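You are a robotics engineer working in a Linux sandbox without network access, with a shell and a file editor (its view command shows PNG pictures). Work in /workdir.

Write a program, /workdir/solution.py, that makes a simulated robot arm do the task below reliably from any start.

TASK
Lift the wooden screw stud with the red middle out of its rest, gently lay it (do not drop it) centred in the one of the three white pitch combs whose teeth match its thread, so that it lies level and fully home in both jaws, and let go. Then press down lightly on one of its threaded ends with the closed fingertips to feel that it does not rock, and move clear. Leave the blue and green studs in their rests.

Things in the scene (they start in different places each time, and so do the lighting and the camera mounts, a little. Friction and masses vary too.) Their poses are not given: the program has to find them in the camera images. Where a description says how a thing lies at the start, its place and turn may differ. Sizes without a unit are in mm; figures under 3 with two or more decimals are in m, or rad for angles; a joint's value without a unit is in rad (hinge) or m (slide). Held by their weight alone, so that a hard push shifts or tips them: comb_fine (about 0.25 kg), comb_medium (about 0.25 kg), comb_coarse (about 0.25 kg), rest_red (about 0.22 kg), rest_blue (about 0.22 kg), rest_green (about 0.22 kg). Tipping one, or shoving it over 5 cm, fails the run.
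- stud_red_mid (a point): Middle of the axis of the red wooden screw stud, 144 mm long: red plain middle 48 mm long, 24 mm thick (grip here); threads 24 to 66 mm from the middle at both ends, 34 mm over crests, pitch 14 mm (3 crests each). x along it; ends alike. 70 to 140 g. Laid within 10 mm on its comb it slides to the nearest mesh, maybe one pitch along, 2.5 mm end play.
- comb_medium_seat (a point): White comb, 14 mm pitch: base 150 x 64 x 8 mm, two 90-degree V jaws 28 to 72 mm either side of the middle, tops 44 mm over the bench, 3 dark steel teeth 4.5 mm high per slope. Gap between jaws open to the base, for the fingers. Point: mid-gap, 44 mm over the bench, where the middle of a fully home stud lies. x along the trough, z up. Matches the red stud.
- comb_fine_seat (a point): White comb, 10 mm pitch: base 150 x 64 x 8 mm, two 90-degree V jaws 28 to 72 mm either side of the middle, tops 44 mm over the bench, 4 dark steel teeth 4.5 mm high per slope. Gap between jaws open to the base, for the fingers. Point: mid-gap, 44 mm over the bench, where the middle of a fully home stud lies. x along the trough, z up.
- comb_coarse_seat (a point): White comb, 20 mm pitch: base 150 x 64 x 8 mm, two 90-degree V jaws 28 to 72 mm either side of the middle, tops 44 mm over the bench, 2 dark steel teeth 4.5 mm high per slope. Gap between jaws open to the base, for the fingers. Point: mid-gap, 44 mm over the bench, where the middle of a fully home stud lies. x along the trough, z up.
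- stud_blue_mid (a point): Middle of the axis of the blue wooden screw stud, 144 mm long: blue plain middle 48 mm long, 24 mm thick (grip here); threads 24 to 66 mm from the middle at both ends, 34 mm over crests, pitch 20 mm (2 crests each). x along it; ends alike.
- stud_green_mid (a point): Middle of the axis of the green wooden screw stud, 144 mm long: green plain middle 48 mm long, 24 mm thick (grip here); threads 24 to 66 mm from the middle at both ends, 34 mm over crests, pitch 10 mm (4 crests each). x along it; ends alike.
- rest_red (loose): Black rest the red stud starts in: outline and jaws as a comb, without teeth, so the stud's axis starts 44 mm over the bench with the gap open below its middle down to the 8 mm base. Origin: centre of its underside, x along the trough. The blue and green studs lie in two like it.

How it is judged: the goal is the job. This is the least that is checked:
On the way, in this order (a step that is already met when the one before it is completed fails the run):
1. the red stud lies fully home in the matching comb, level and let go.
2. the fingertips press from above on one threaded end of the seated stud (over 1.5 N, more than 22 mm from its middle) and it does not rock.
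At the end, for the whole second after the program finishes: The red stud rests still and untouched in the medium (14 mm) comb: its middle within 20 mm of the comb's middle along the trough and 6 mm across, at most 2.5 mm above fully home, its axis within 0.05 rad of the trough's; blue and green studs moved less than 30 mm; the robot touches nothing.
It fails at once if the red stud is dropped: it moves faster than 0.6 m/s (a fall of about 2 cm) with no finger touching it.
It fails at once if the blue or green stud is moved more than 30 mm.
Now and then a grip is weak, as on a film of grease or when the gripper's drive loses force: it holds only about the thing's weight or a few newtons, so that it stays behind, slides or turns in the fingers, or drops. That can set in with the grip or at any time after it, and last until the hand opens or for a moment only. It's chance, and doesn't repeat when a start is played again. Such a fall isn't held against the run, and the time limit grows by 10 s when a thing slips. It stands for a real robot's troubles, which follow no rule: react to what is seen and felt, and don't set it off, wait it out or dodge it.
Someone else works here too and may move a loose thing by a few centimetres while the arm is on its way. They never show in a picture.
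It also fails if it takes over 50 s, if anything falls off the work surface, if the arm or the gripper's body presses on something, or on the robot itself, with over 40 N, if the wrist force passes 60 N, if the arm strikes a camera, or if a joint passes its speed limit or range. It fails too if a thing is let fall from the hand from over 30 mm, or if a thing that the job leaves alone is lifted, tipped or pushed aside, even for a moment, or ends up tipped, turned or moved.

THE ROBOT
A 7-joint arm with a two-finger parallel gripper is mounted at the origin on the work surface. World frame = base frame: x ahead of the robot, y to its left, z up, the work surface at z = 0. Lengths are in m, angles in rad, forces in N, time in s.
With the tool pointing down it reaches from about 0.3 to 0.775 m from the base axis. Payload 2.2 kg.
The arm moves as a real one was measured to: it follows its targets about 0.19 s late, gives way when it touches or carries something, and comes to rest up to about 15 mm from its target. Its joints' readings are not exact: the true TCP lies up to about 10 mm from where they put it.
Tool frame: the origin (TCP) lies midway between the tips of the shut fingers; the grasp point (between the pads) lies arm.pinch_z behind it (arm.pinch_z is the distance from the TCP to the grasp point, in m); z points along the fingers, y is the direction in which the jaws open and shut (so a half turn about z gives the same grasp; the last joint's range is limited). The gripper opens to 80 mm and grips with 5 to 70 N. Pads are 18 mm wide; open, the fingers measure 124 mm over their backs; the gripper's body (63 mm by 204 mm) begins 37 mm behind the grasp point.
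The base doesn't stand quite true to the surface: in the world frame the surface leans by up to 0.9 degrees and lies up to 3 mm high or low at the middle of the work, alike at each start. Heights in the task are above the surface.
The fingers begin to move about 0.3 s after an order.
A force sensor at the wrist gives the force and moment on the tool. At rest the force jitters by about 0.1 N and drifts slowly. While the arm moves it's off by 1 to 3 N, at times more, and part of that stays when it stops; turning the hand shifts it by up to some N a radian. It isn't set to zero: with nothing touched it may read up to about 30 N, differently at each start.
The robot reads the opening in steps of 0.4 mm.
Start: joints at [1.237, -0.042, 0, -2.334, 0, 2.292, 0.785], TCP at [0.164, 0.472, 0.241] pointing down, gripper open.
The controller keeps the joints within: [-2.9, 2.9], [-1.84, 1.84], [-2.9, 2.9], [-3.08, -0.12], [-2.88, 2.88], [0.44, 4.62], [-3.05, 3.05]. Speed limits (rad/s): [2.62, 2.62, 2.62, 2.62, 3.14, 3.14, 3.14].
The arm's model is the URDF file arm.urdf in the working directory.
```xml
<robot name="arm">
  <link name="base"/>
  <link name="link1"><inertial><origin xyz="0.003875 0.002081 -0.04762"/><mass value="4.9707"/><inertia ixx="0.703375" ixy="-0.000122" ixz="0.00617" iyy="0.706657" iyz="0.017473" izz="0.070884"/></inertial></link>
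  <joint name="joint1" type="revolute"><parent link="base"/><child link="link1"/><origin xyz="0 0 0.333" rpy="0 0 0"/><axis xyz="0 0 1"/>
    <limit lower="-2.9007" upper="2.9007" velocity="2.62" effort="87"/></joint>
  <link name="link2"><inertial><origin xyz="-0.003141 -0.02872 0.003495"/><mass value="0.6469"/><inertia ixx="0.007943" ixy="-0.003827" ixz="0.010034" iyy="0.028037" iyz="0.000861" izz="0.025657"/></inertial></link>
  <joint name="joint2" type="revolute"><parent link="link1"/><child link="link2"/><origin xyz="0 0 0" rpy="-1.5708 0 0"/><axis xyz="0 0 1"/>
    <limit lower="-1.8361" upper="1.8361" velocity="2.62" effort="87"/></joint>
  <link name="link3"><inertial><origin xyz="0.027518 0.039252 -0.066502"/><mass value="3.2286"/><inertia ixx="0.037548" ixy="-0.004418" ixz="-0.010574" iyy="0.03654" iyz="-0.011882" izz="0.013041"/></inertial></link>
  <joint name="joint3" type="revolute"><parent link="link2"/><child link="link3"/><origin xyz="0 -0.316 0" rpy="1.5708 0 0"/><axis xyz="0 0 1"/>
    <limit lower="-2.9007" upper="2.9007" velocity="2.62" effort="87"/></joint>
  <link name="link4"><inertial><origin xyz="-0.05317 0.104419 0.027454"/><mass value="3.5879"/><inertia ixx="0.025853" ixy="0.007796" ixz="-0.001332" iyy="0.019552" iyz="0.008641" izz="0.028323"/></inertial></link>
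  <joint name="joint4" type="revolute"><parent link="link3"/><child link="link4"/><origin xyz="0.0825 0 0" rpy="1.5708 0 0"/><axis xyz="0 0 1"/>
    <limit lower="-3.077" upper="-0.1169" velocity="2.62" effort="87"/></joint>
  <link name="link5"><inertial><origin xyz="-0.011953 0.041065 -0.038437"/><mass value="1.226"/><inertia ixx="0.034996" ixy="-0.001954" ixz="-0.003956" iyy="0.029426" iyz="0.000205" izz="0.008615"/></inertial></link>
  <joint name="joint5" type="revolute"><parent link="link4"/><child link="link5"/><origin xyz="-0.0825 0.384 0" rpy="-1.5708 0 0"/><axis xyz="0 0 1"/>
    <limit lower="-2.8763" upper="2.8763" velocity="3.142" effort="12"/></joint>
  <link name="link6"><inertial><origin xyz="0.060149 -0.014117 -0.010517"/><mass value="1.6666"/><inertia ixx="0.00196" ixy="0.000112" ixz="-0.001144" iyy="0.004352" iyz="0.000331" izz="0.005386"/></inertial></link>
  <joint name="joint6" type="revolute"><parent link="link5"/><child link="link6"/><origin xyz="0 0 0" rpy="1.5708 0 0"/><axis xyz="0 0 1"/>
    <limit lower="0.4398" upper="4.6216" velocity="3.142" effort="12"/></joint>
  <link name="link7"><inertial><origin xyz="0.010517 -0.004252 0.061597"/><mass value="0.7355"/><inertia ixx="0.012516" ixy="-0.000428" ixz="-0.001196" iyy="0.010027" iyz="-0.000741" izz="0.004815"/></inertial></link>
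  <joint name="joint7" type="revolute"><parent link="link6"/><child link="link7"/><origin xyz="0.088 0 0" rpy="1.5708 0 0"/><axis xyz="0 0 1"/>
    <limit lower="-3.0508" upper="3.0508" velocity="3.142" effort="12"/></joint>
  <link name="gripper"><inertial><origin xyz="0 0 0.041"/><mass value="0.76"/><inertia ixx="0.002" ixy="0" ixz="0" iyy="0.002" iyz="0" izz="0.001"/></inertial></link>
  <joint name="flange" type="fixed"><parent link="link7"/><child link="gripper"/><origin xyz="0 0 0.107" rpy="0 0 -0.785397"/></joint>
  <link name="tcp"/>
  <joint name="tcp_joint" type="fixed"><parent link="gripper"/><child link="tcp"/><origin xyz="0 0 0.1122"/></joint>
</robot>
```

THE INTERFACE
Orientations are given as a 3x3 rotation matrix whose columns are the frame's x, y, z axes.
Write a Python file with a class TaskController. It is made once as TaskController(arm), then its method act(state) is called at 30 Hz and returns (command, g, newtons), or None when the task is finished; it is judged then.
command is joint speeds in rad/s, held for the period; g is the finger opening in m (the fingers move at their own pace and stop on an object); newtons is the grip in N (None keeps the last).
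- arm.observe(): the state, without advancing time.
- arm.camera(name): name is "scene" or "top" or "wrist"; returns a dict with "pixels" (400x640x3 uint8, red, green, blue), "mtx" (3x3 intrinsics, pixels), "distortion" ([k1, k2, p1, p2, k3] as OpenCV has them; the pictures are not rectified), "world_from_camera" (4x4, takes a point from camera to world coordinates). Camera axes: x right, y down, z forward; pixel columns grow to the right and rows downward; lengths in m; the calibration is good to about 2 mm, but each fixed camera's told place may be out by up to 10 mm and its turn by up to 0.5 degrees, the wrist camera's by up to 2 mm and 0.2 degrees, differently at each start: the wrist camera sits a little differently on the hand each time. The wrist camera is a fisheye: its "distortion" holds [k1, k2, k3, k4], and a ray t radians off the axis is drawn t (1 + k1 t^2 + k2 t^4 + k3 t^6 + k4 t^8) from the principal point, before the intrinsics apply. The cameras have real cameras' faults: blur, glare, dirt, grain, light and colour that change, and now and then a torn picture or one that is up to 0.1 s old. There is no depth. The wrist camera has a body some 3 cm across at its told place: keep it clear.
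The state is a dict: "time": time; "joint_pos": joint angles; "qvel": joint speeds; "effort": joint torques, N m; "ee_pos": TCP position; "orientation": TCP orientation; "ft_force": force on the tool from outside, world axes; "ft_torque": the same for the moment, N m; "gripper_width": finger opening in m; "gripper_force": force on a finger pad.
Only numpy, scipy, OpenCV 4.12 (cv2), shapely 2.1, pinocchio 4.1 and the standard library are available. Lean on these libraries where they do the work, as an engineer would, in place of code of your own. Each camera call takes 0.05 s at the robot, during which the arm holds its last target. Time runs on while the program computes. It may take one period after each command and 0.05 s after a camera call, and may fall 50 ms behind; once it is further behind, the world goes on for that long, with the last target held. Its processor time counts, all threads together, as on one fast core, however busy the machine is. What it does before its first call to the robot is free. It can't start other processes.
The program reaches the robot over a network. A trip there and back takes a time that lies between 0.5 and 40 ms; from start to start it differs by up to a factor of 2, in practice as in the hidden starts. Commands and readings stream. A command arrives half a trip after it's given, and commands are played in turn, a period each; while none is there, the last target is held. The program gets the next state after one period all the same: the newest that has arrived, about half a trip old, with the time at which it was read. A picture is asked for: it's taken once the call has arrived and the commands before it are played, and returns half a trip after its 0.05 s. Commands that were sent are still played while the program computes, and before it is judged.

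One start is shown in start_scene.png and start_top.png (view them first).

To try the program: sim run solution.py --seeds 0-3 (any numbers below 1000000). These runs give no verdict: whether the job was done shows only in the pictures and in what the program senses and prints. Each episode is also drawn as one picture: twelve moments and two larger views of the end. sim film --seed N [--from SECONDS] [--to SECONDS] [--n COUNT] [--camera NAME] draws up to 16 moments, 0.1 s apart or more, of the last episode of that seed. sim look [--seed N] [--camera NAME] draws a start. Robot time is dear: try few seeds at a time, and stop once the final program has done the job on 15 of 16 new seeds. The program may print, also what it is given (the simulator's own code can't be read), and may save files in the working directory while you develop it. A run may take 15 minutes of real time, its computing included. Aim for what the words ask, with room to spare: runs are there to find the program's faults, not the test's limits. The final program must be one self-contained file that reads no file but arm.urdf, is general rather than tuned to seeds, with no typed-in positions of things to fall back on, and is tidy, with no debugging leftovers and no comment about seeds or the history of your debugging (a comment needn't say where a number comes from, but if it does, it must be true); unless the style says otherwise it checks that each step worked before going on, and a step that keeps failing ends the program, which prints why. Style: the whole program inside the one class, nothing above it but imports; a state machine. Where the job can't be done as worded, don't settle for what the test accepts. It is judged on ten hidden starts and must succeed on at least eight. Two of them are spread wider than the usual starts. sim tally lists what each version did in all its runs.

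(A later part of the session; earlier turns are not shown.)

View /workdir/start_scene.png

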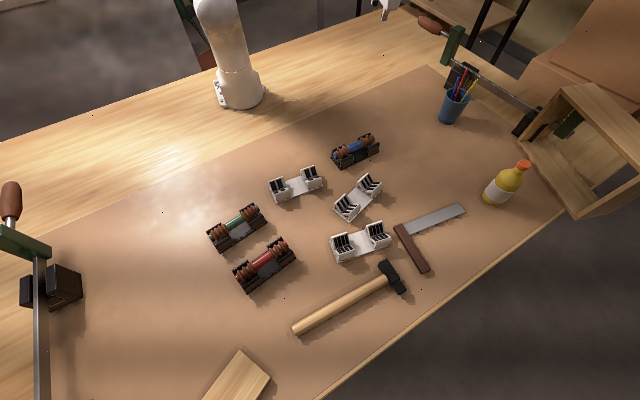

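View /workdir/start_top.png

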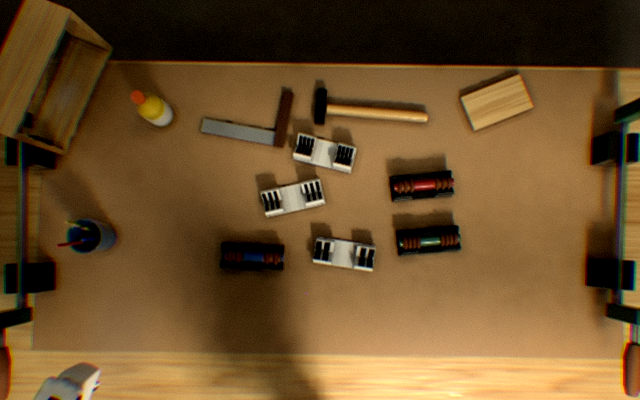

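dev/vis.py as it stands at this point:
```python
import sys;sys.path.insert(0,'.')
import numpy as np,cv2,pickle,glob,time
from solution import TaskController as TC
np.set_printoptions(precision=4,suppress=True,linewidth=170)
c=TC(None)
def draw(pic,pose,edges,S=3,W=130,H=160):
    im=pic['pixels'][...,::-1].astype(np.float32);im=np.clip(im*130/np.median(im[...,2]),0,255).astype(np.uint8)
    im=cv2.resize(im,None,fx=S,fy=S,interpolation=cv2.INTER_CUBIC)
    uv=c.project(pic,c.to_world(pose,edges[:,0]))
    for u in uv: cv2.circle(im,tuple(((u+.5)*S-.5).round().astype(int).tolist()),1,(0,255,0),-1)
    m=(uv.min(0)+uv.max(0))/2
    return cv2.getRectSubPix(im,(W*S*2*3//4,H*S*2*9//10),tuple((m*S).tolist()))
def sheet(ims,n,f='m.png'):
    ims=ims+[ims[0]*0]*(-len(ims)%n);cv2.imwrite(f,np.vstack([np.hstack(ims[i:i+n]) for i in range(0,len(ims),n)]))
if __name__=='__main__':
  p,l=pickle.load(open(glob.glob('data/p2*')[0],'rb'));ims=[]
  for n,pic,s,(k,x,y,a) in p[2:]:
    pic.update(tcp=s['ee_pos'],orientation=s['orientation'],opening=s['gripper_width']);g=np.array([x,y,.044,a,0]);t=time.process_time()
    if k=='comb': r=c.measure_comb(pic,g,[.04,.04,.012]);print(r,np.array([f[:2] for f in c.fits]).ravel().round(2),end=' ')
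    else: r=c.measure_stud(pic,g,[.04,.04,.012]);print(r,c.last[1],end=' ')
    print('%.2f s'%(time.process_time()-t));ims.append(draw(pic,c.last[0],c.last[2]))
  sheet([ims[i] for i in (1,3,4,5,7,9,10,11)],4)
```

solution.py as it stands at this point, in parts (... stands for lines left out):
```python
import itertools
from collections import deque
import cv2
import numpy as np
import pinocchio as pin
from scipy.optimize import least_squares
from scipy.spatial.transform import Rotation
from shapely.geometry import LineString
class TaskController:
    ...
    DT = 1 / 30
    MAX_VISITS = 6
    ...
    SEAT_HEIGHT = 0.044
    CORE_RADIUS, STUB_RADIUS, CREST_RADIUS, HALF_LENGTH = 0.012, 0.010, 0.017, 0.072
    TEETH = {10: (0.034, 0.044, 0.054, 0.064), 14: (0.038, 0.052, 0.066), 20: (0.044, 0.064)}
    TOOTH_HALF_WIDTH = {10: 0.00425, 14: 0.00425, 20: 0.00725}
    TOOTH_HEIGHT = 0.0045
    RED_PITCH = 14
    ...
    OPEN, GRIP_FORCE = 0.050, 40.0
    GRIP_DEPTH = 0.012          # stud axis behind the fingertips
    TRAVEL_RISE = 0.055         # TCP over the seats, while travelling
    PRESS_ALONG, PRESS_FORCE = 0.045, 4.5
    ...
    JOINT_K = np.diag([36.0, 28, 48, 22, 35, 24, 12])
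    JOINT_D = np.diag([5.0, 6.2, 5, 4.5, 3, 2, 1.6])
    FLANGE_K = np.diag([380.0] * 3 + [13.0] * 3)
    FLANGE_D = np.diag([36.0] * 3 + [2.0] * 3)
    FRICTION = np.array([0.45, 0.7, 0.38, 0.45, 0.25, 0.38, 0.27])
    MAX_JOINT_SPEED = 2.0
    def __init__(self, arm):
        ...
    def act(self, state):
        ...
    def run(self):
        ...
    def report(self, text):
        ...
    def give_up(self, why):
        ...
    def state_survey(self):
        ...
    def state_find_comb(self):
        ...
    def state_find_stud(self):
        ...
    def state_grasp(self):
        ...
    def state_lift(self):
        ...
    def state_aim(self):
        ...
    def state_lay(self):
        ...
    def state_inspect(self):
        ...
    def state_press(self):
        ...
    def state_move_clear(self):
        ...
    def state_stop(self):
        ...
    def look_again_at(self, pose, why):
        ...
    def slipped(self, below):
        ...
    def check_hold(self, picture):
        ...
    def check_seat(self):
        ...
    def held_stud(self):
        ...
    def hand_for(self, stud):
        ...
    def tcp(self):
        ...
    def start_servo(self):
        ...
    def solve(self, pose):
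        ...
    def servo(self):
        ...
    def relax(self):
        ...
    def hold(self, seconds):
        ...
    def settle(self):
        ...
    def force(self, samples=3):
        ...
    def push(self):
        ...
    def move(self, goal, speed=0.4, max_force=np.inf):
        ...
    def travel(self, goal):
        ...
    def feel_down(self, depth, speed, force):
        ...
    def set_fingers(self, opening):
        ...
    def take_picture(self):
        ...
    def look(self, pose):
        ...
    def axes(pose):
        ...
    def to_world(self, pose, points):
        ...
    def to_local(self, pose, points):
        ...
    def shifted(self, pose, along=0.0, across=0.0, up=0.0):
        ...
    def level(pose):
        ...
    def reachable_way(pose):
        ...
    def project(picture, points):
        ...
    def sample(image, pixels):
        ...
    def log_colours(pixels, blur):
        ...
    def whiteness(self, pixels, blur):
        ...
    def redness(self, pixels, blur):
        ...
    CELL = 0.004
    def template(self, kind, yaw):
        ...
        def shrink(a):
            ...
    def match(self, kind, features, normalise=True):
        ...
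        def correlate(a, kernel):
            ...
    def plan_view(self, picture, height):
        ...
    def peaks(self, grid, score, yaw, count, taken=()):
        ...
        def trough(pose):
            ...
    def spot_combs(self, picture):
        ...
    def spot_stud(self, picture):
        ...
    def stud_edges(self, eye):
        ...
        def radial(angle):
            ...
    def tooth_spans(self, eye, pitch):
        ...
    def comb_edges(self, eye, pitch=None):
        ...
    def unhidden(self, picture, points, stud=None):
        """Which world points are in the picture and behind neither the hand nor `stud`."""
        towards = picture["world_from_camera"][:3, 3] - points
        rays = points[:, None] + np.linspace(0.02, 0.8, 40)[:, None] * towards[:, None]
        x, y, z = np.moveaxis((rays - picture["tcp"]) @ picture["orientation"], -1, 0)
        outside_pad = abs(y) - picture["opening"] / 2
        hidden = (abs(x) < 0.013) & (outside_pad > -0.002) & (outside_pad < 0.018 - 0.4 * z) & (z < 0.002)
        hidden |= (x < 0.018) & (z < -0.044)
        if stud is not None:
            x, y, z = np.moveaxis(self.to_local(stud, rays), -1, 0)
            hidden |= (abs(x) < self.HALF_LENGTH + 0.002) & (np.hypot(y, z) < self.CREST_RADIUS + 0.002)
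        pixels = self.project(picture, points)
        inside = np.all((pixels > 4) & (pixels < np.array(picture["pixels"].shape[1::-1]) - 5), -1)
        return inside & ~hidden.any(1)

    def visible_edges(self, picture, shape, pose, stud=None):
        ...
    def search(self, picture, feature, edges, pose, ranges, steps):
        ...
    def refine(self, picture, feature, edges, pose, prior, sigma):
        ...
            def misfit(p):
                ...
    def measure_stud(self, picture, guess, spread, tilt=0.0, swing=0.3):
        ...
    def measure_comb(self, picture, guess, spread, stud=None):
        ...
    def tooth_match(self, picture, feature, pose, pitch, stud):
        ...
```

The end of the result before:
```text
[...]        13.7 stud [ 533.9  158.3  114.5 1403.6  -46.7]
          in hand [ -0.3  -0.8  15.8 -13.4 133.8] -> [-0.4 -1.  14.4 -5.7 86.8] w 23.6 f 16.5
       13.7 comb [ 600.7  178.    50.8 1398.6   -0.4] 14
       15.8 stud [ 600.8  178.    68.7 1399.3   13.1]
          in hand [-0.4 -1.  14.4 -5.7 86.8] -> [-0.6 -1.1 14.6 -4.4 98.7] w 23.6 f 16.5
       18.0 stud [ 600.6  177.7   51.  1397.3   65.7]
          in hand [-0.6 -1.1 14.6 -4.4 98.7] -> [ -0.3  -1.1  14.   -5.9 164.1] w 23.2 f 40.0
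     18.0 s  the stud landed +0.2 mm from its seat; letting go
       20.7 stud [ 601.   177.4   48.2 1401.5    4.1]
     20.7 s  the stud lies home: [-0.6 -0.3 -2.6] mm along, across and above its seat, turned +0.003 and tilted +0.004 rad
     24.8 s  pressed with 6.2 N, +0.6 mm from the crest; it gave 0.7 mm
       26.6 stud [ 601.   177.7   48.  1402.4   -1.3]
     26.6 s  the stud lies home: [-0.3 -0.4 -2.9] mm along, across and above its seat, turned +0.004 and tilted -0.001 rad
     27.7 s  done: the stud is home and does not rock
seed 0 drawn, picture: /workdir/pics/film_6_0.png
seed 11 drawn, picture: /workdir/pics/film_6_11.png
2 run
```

```bash
cd /workdir; cat > dev/show.py <<'E'
from vis import *
ims=[]
for tag in sys.argv[1].split(','):
  calls,log=pickle.load(open(f'data/r_{tag}.pkl','rb'))
  lo,hi=map(float,sys.argv[2].split('-')) if len(sys.argv)>2 else (0,99)
  for k,t,a,kw,r in calls:
    if k=='top' or not lo<=t<=hi: continue
    r2=getattr(c,'measure_'+k)(*a,**kw);print(tag,k,round(t,1),r2,round(c.last[1],2),np.round([f[0] for f in c.fits],2) if k=='comb' else '')
    im=draw(a[0],c.last[0],c.last[2],S=2,H=200,W=170);cv2.putText(im,f'{k} {t:.1f}',(5,20),0,.7,(255,255,255),2);ims.append(im)
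sheet(ims,4)
E
python3 dev/show.py 353ac2 5-21
```

View /workdir/m.png

View /workdir/pics/film_6_11.png

```text
353ac2 stud 5.1 [ 0.564  -0.1392  0.0486  1.874   0.0012] 0.85 
353ac2 stud 6.2 [ 0.5654 -0.1388  0.0489  1.8721  0.0033] 0.79 
353ac2 stud 10.9 [ 0.5668 -0.1387  0.121   1.8585  0.1381] 0.88 
353ac2 stud 13.7 [ 0.5339  0.1583  0.1145  1.4036 -0.0467] 1.0 
353ac2 comb 13.7 (array([ 0.6007,  0.178 ,  0.0508,  1.3986, -0.0004]), 14) 0.91 [0.09 0.88 0.39]
353ac2 stud 15.8 [0.6008 0.178  0.0687 1.3993 0.0131] 0.96 
353ac2 stud 18.0 [0.6006 0.1777 0.051  1.3973 0.0657] 0.93 
353ac2 stud 20.7 [0.601  0.1774 0.0482 1.4015 0.0041] 0.94
```

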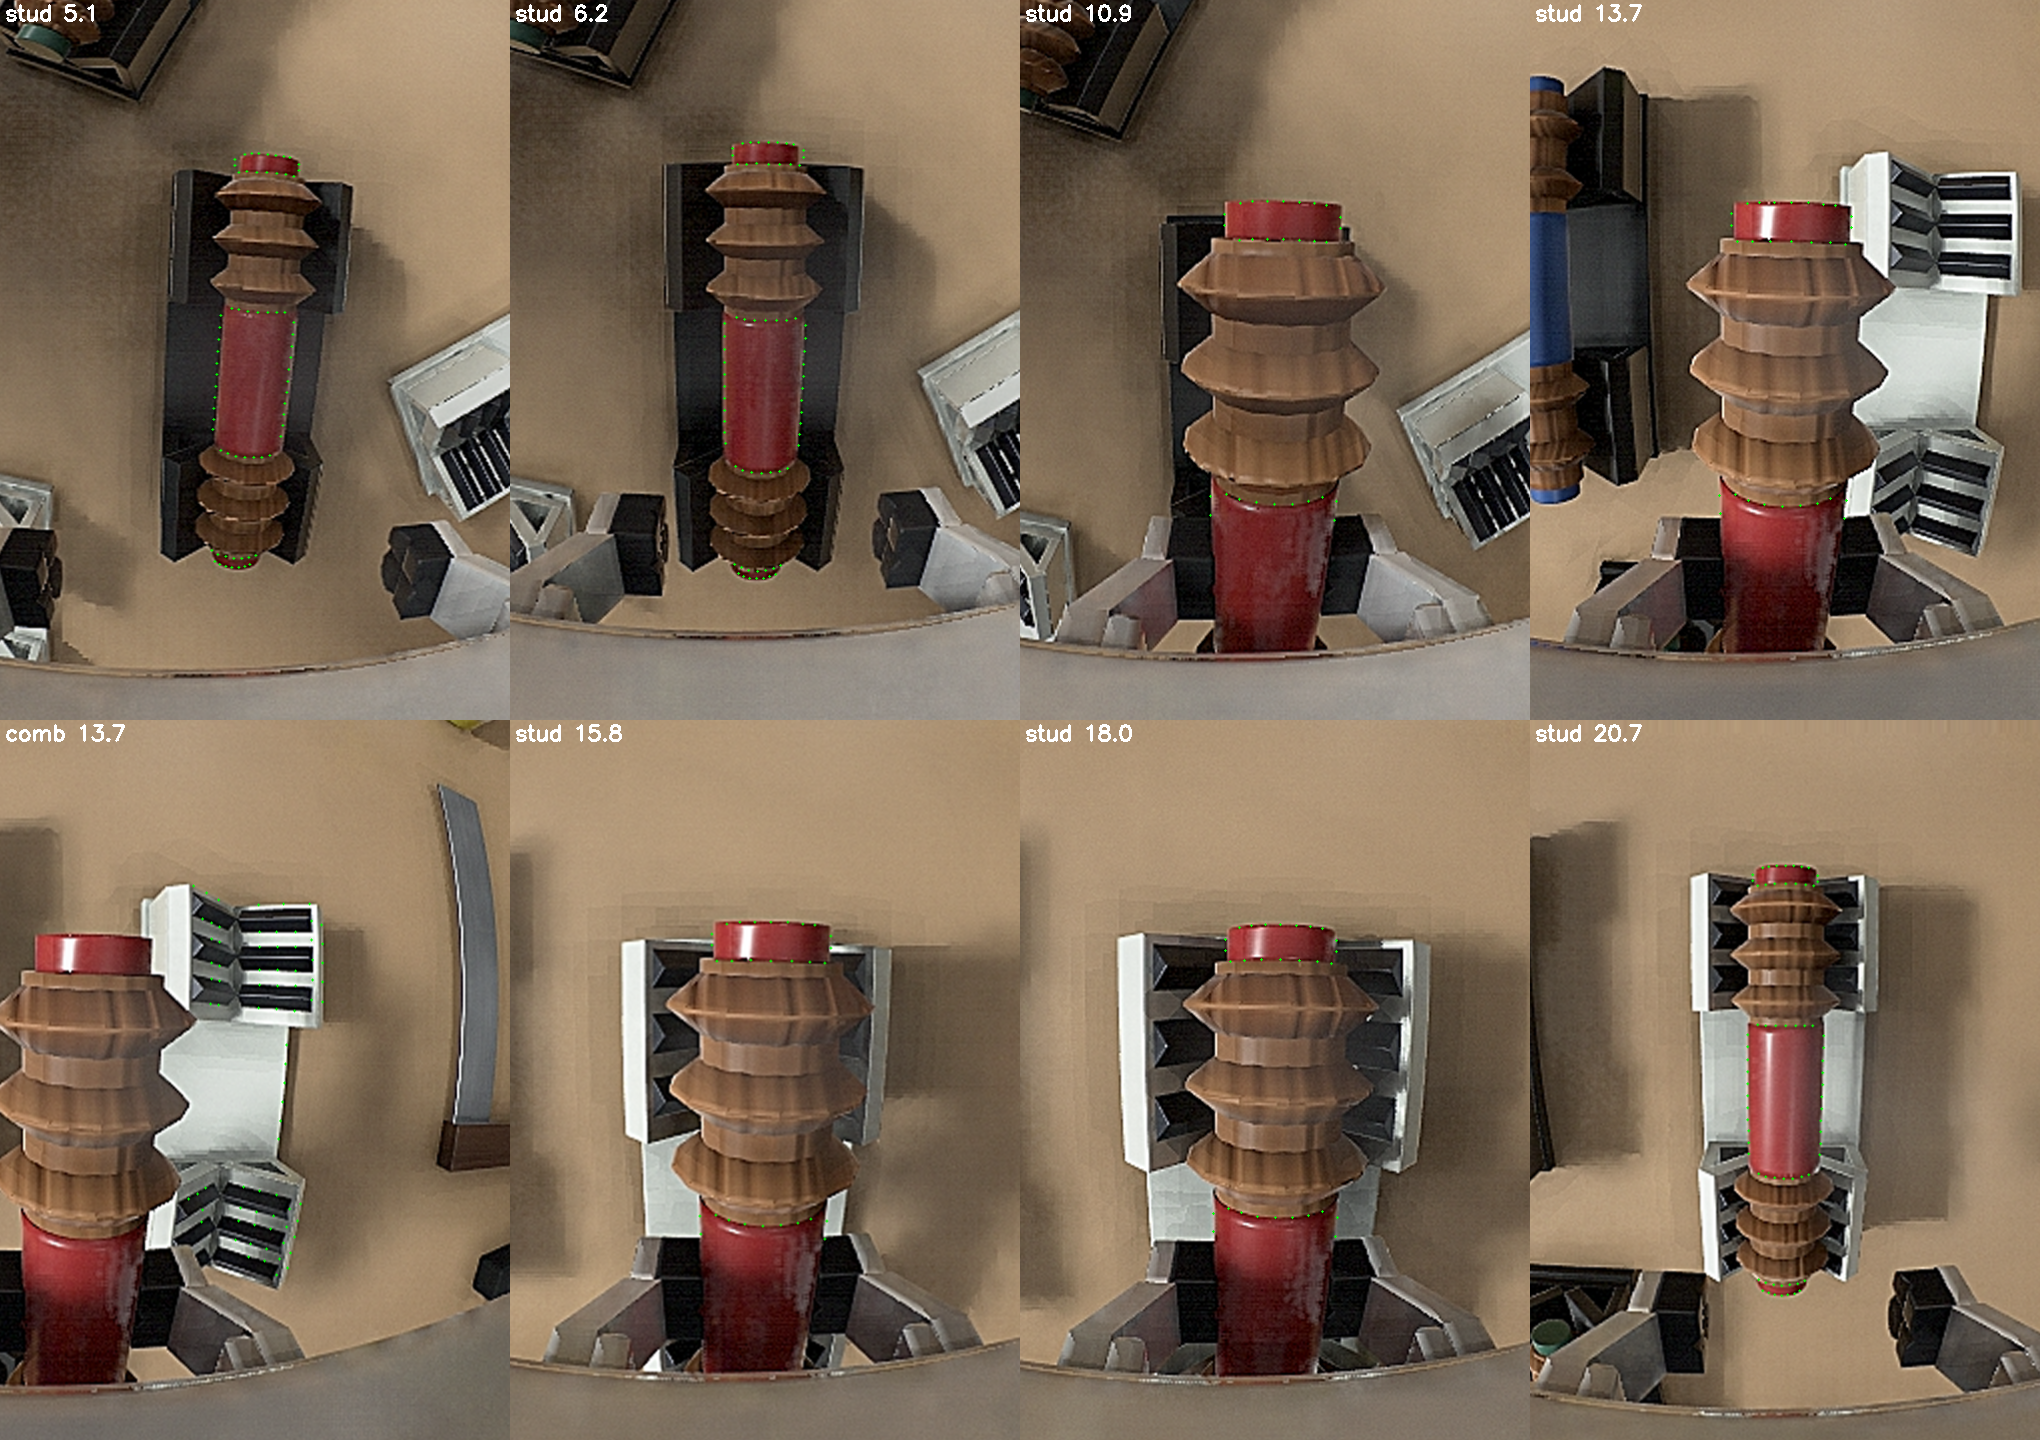

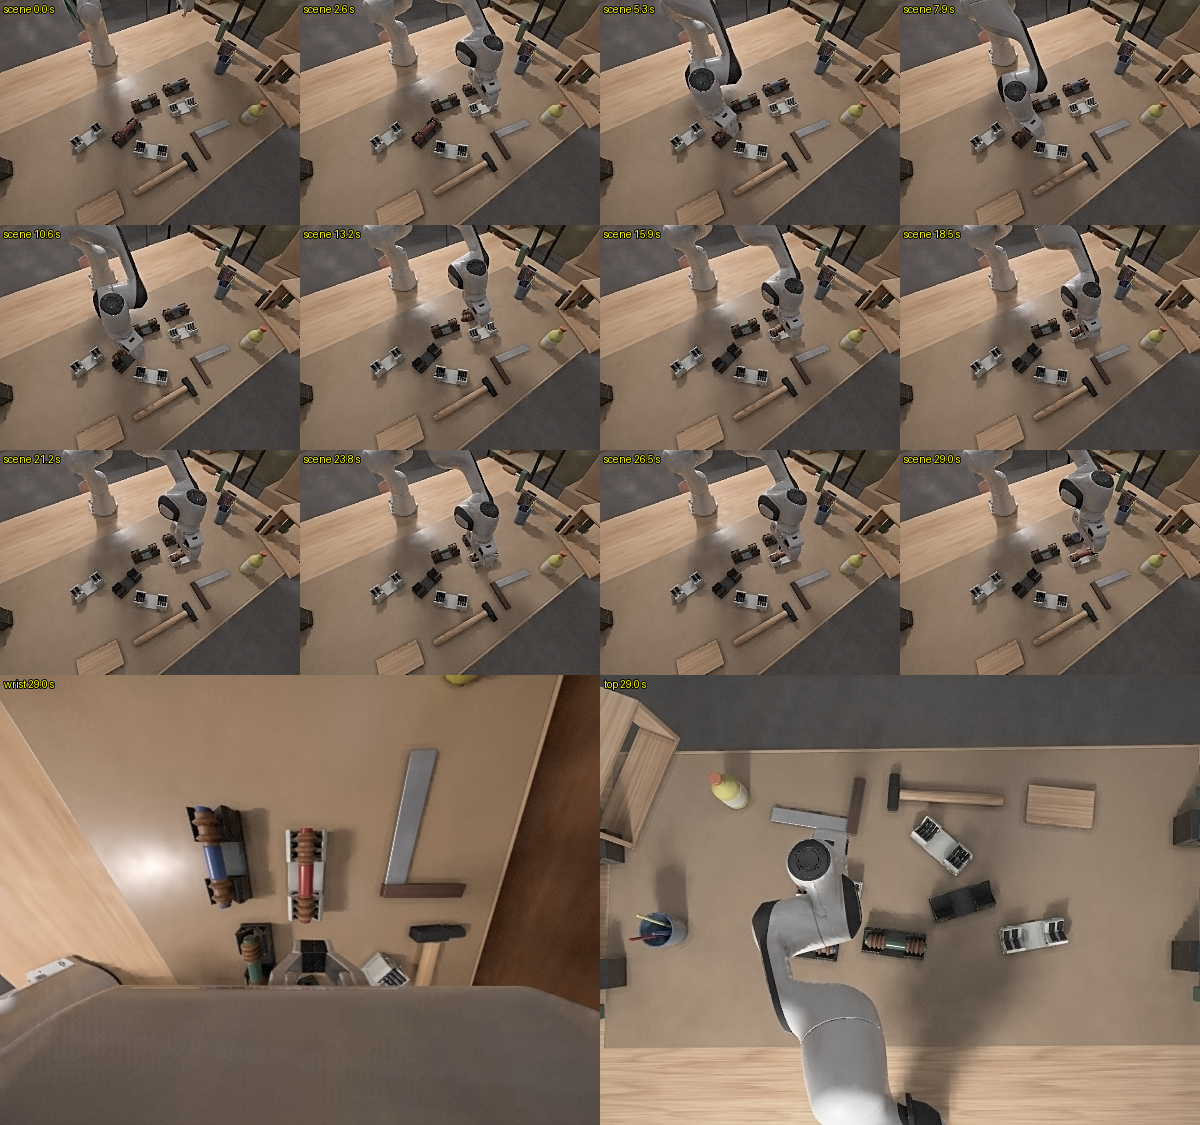

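```bash
cd /workdir; sed -i 's/(outside_pad > -0.002)/(outside_pad > 0.001)/' solution.py; cat > dev/cal.py <<'E'
from vis import *
def resid(pic,feat,pose,edges):
    at,ah,inw=(c.project(pic,c.to_world(pose,edges[:,0]+.001*w)) for w in (0,edges[:,1],edges[:,2]))
    n=(ah-at)[:,::-1]*[1,-1];n*=(np.sign((n*(inw-at)).sum(1))/np.linalg.norm(n,axis=1))[:,None]
    off=np.arange(-5,5.1,.25);p=c.sample(feat,at[:,None]+off[:,None]*n[:,None]);r=p[:,8:]-p[:,:-8]
    return off[4:-4][r.argmax(1)]/(n*(inw-at)).sum(1)
for tag in sys.argv[1].split(','):
  calls,log=pickle.load(open(f'data/r_{tag}.pkl','rb'))
  zs=[r for k,t,a,kw,r in calls if k=='stud'][-1][2]
  for k,t,a,kw,r in calls:
    if k=='stud':
      out=[]
      for rs,rc in((.010,.012),(.0095,.012),(.009,.012)):
        c.STUB_RADIUS=rs;c.CORE_RADIUS=rc;r2=c.measure_stud(*a,**kw);p=a[0];R=p['orientation']
        out.append((1e3*(R.T@(r2[:3]-p['tcp'])).round(4),round(1e3*r2[2],1),round(r2[4]+np.arcsin(R[2,0]),3)))
      print(round(t,1),*[f'{o[0]} {o[1]} {o[2]} |' for o in out])
    if k=='comb' and r[1]==14:
      for z in (r[0][2],zs):
        pose=r[0].copy();pose[2]=z;pic=a[0];f=c.whiteness(pic['pixels'],.7);e=c.visible_edges(pic,lambda eye:c.comb_edges(eye,14),pose,a[3] if len(a)>3 else None)
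        pose,_=c.refine(pic,f,e,pose,pose,np.array([.05,.05,1e-5,.3,.002]));d=resid(pic,f,pose,e);P=e[:,0]
        g={'base':abs(abs(P[:,1])-.032)<1e-5,'rim':abs(abs(P[:,1])-.0297)<1e-5,'tend':abs(abs(P[:,1])-.0224)<1e-5,'end':abs(abs(P[:,0])-.072)<1e-6}
        T=(abs(e[:,2,0])>.9)&~g['end']
        for s in(1,-1):
          g[f'in{s}']=T&(P[:,0]*s>0)&(e[:,2,0]*s<0);g[f'out{s}']=T&(P[:,0]*s>0)&(e[:,2,0]*s>0)
        print('   comb',pose*1e3,{k:round(float(np.median(d[m])),2) for k,m in g.items() if m.any()})
E
python3 dev/cal.py 353ac2,b5cad5
```

```text
   comb [ 600.5841  177.3661   50.4613 1393.0938   -0.6078] {'base': 0.19, 'rim': 1.42, 'tend': 0.2, 'end': -0.13, 'in1': -0.08, 'out1': -0.34, 'in-1': 0.0, 'out-1': -0.24}
   comb [ 601.1211  177.0143   47.9619 1390.0305    1.2074] {'base': -0.22, 'rim': 2.9, 'tend': 0.21, 'end': -0.98, 'in1': -0.44, 'out1': 0.18, 'in-1': -0.75, 'out-1': 0.66}
5.1 [21.9 13.9 65.1] 48.6 0.001 | [22.  13.9 64.9] 48.9 0.001 | [22.  13.9 64.6] 49.2 0.001 |
6.2 [11.7  1.4 49. ] 48.9 0.005 | [11.8  1.4 48.8] 49.1 0.005 | [11.8  1.5 48.5] 49.4 0.006 |
10.9 [ -0.3   1.2 -14.3] 119.6 0.092 | [ -0.2   1.2 -14.1] 119.4 0.083 | [ -0.1   1.3 -13.3] 118.6 0.052 |
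13.7 [ -0.4   1.1 -14.3] 114.4 0.083 | [ -0.2   1.2 -13.5] 113.7 0.055 | [ -0.1   1.2 -13.2] 113.3 0.036 |
   comb [ 600.8022  177.9827   50.8394 1400.0401   -0.477 ] {'base': -0.51, 'rim': 0.0, 'tend': 0.0, 'end': -0.09, 'in1': 0.0, 'out1': -0.18, 'in-1': -0.1, 'out-1': -0.21}
   comb [ 602.5163  177.872    47.9613 1397.4413   -0.1681] {'base': -0.52, 'rim': -0.38, 'tend': 0.0, 'end': -0.51, 'in1': -0.28, 'out1': 0.0, 'in-1': -1.56, 'out-1': 0.0}
15.8 [ -0.5   1.  -13.8] 67.9 0.078 | [ -0.4   1.  -13.4] 67.5 0.06 | [ -0.2   1.2 -12.9] 67.0 0.042 |
18.0 [ -0.3   1.1 -13.1] 50.1 0.144 | [ -0.2   1.2 -12.5] 49.6 0.121 | [ -0.1   1.3 -12.3] 49.4 0.114 |
20.7 [29.7 -0.1 62.9] 48.2 0.004 | [29.7 -0.1 62.7] 48.4 0.008 | [29.8 -0.1 62.5] 48.7 0.009 |
26.6 [29.7  1.1 63.9] 47.9 -0.002 | [29.7  1.1 63.7] 48.0 -0.004 | [29.8  1.1 63.6] 48.2 -0.013 |
   comb [ 612.4277  -39.1318   52.3203 1696.5991    0.601 ] {'base': 0.3, 'rim': -0.08, 'tend': 0.0, 'end': 1.67, 'in1': -0.08, 'out1': -0.17, 'in-1': -0.24, 'out-1': -1.0}
   comb [ 612.6995  -39.4254   49.5432 1698.2909    3.0806] {'base': -0.2, 'rim': -0.59, 'tend': 0.48, 'end': 3.63, 'in1': -0.35, 'out1': 0.18, 'in-1': -1.21, 'out-1': 0.13}
7.2 [20.6  1.7 65.3] 48.6 0.002 | [20.7  1.8 65. ] 48.9 0.002 | [20.7  1.7 64.7] 49.2 0.002 |
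8.2 [11.6  1.7 49.8] 48.8 0.001 | [11.6  1.7 49.5] 49.1 0.001 | [11.7  1.6 49.3] 49.3 0.001 |
13.0 [ -0.    1.8 -13.3] 120.4 0.052 | [  0.1   1.8 -12.9] 120.0 0.037 | [  0.4   1.6 -11.8] 118.9 -0.007 |
15.5 [ -0.1   1.4 -14. ] 116.2 0.069 | [  0.    1.4 -13.6] 115.8 0.054 | [  0.2   1.6 -13.2] 115.5 0.035 |
   comb [ 612.1817  -38.7111   51.6594 1700.6641    1.1232] {'base': -0.25, 'rim': -0.12, 'tend': -0.56, 'end': -0.09, 'in1': 0.0, 'out1': -0.19, 'in-1': 0.0, 'out-1': -0.96}
   comb [ 613.4419  -38.5302   49.5424 1701.4826    1.4369] {'base': -0.13, 'rim': -0.25, 'tend': -0.38, 'end': -0.39, 'in1': -0.19, 'out1': 0.0, 'in-1': -1.09, 'out-1': -0.27}
17.5 [ -0.1   1.3 -14.1] 69.2 0.079 | [  0.    1.2 -13.7] 68.7 0.06 | [  0.3   1.3 -12.6] 67.7 0.023 |
19.5 [  0.    1.8 -14.3] 54.1 0.112 | [  0.1   1.8 -13.7] 53.6 0.093 | [  0.3   1.7 -12.5] 52.4 0.054 |
22.0 [30.6  1.  62.5] 49.6 0.016 | [30.6  1.  62.3] 49.8 0.018 | [30.7  1.  61.9] 50.1 0.019 |
28.2 [30.3  0.7 62.1] 49.5 0.002 | [30.3  0.7 62. ] 49.6 -0.004 | [30.4  0.7 62. ] 49.6 -0.01 |
```

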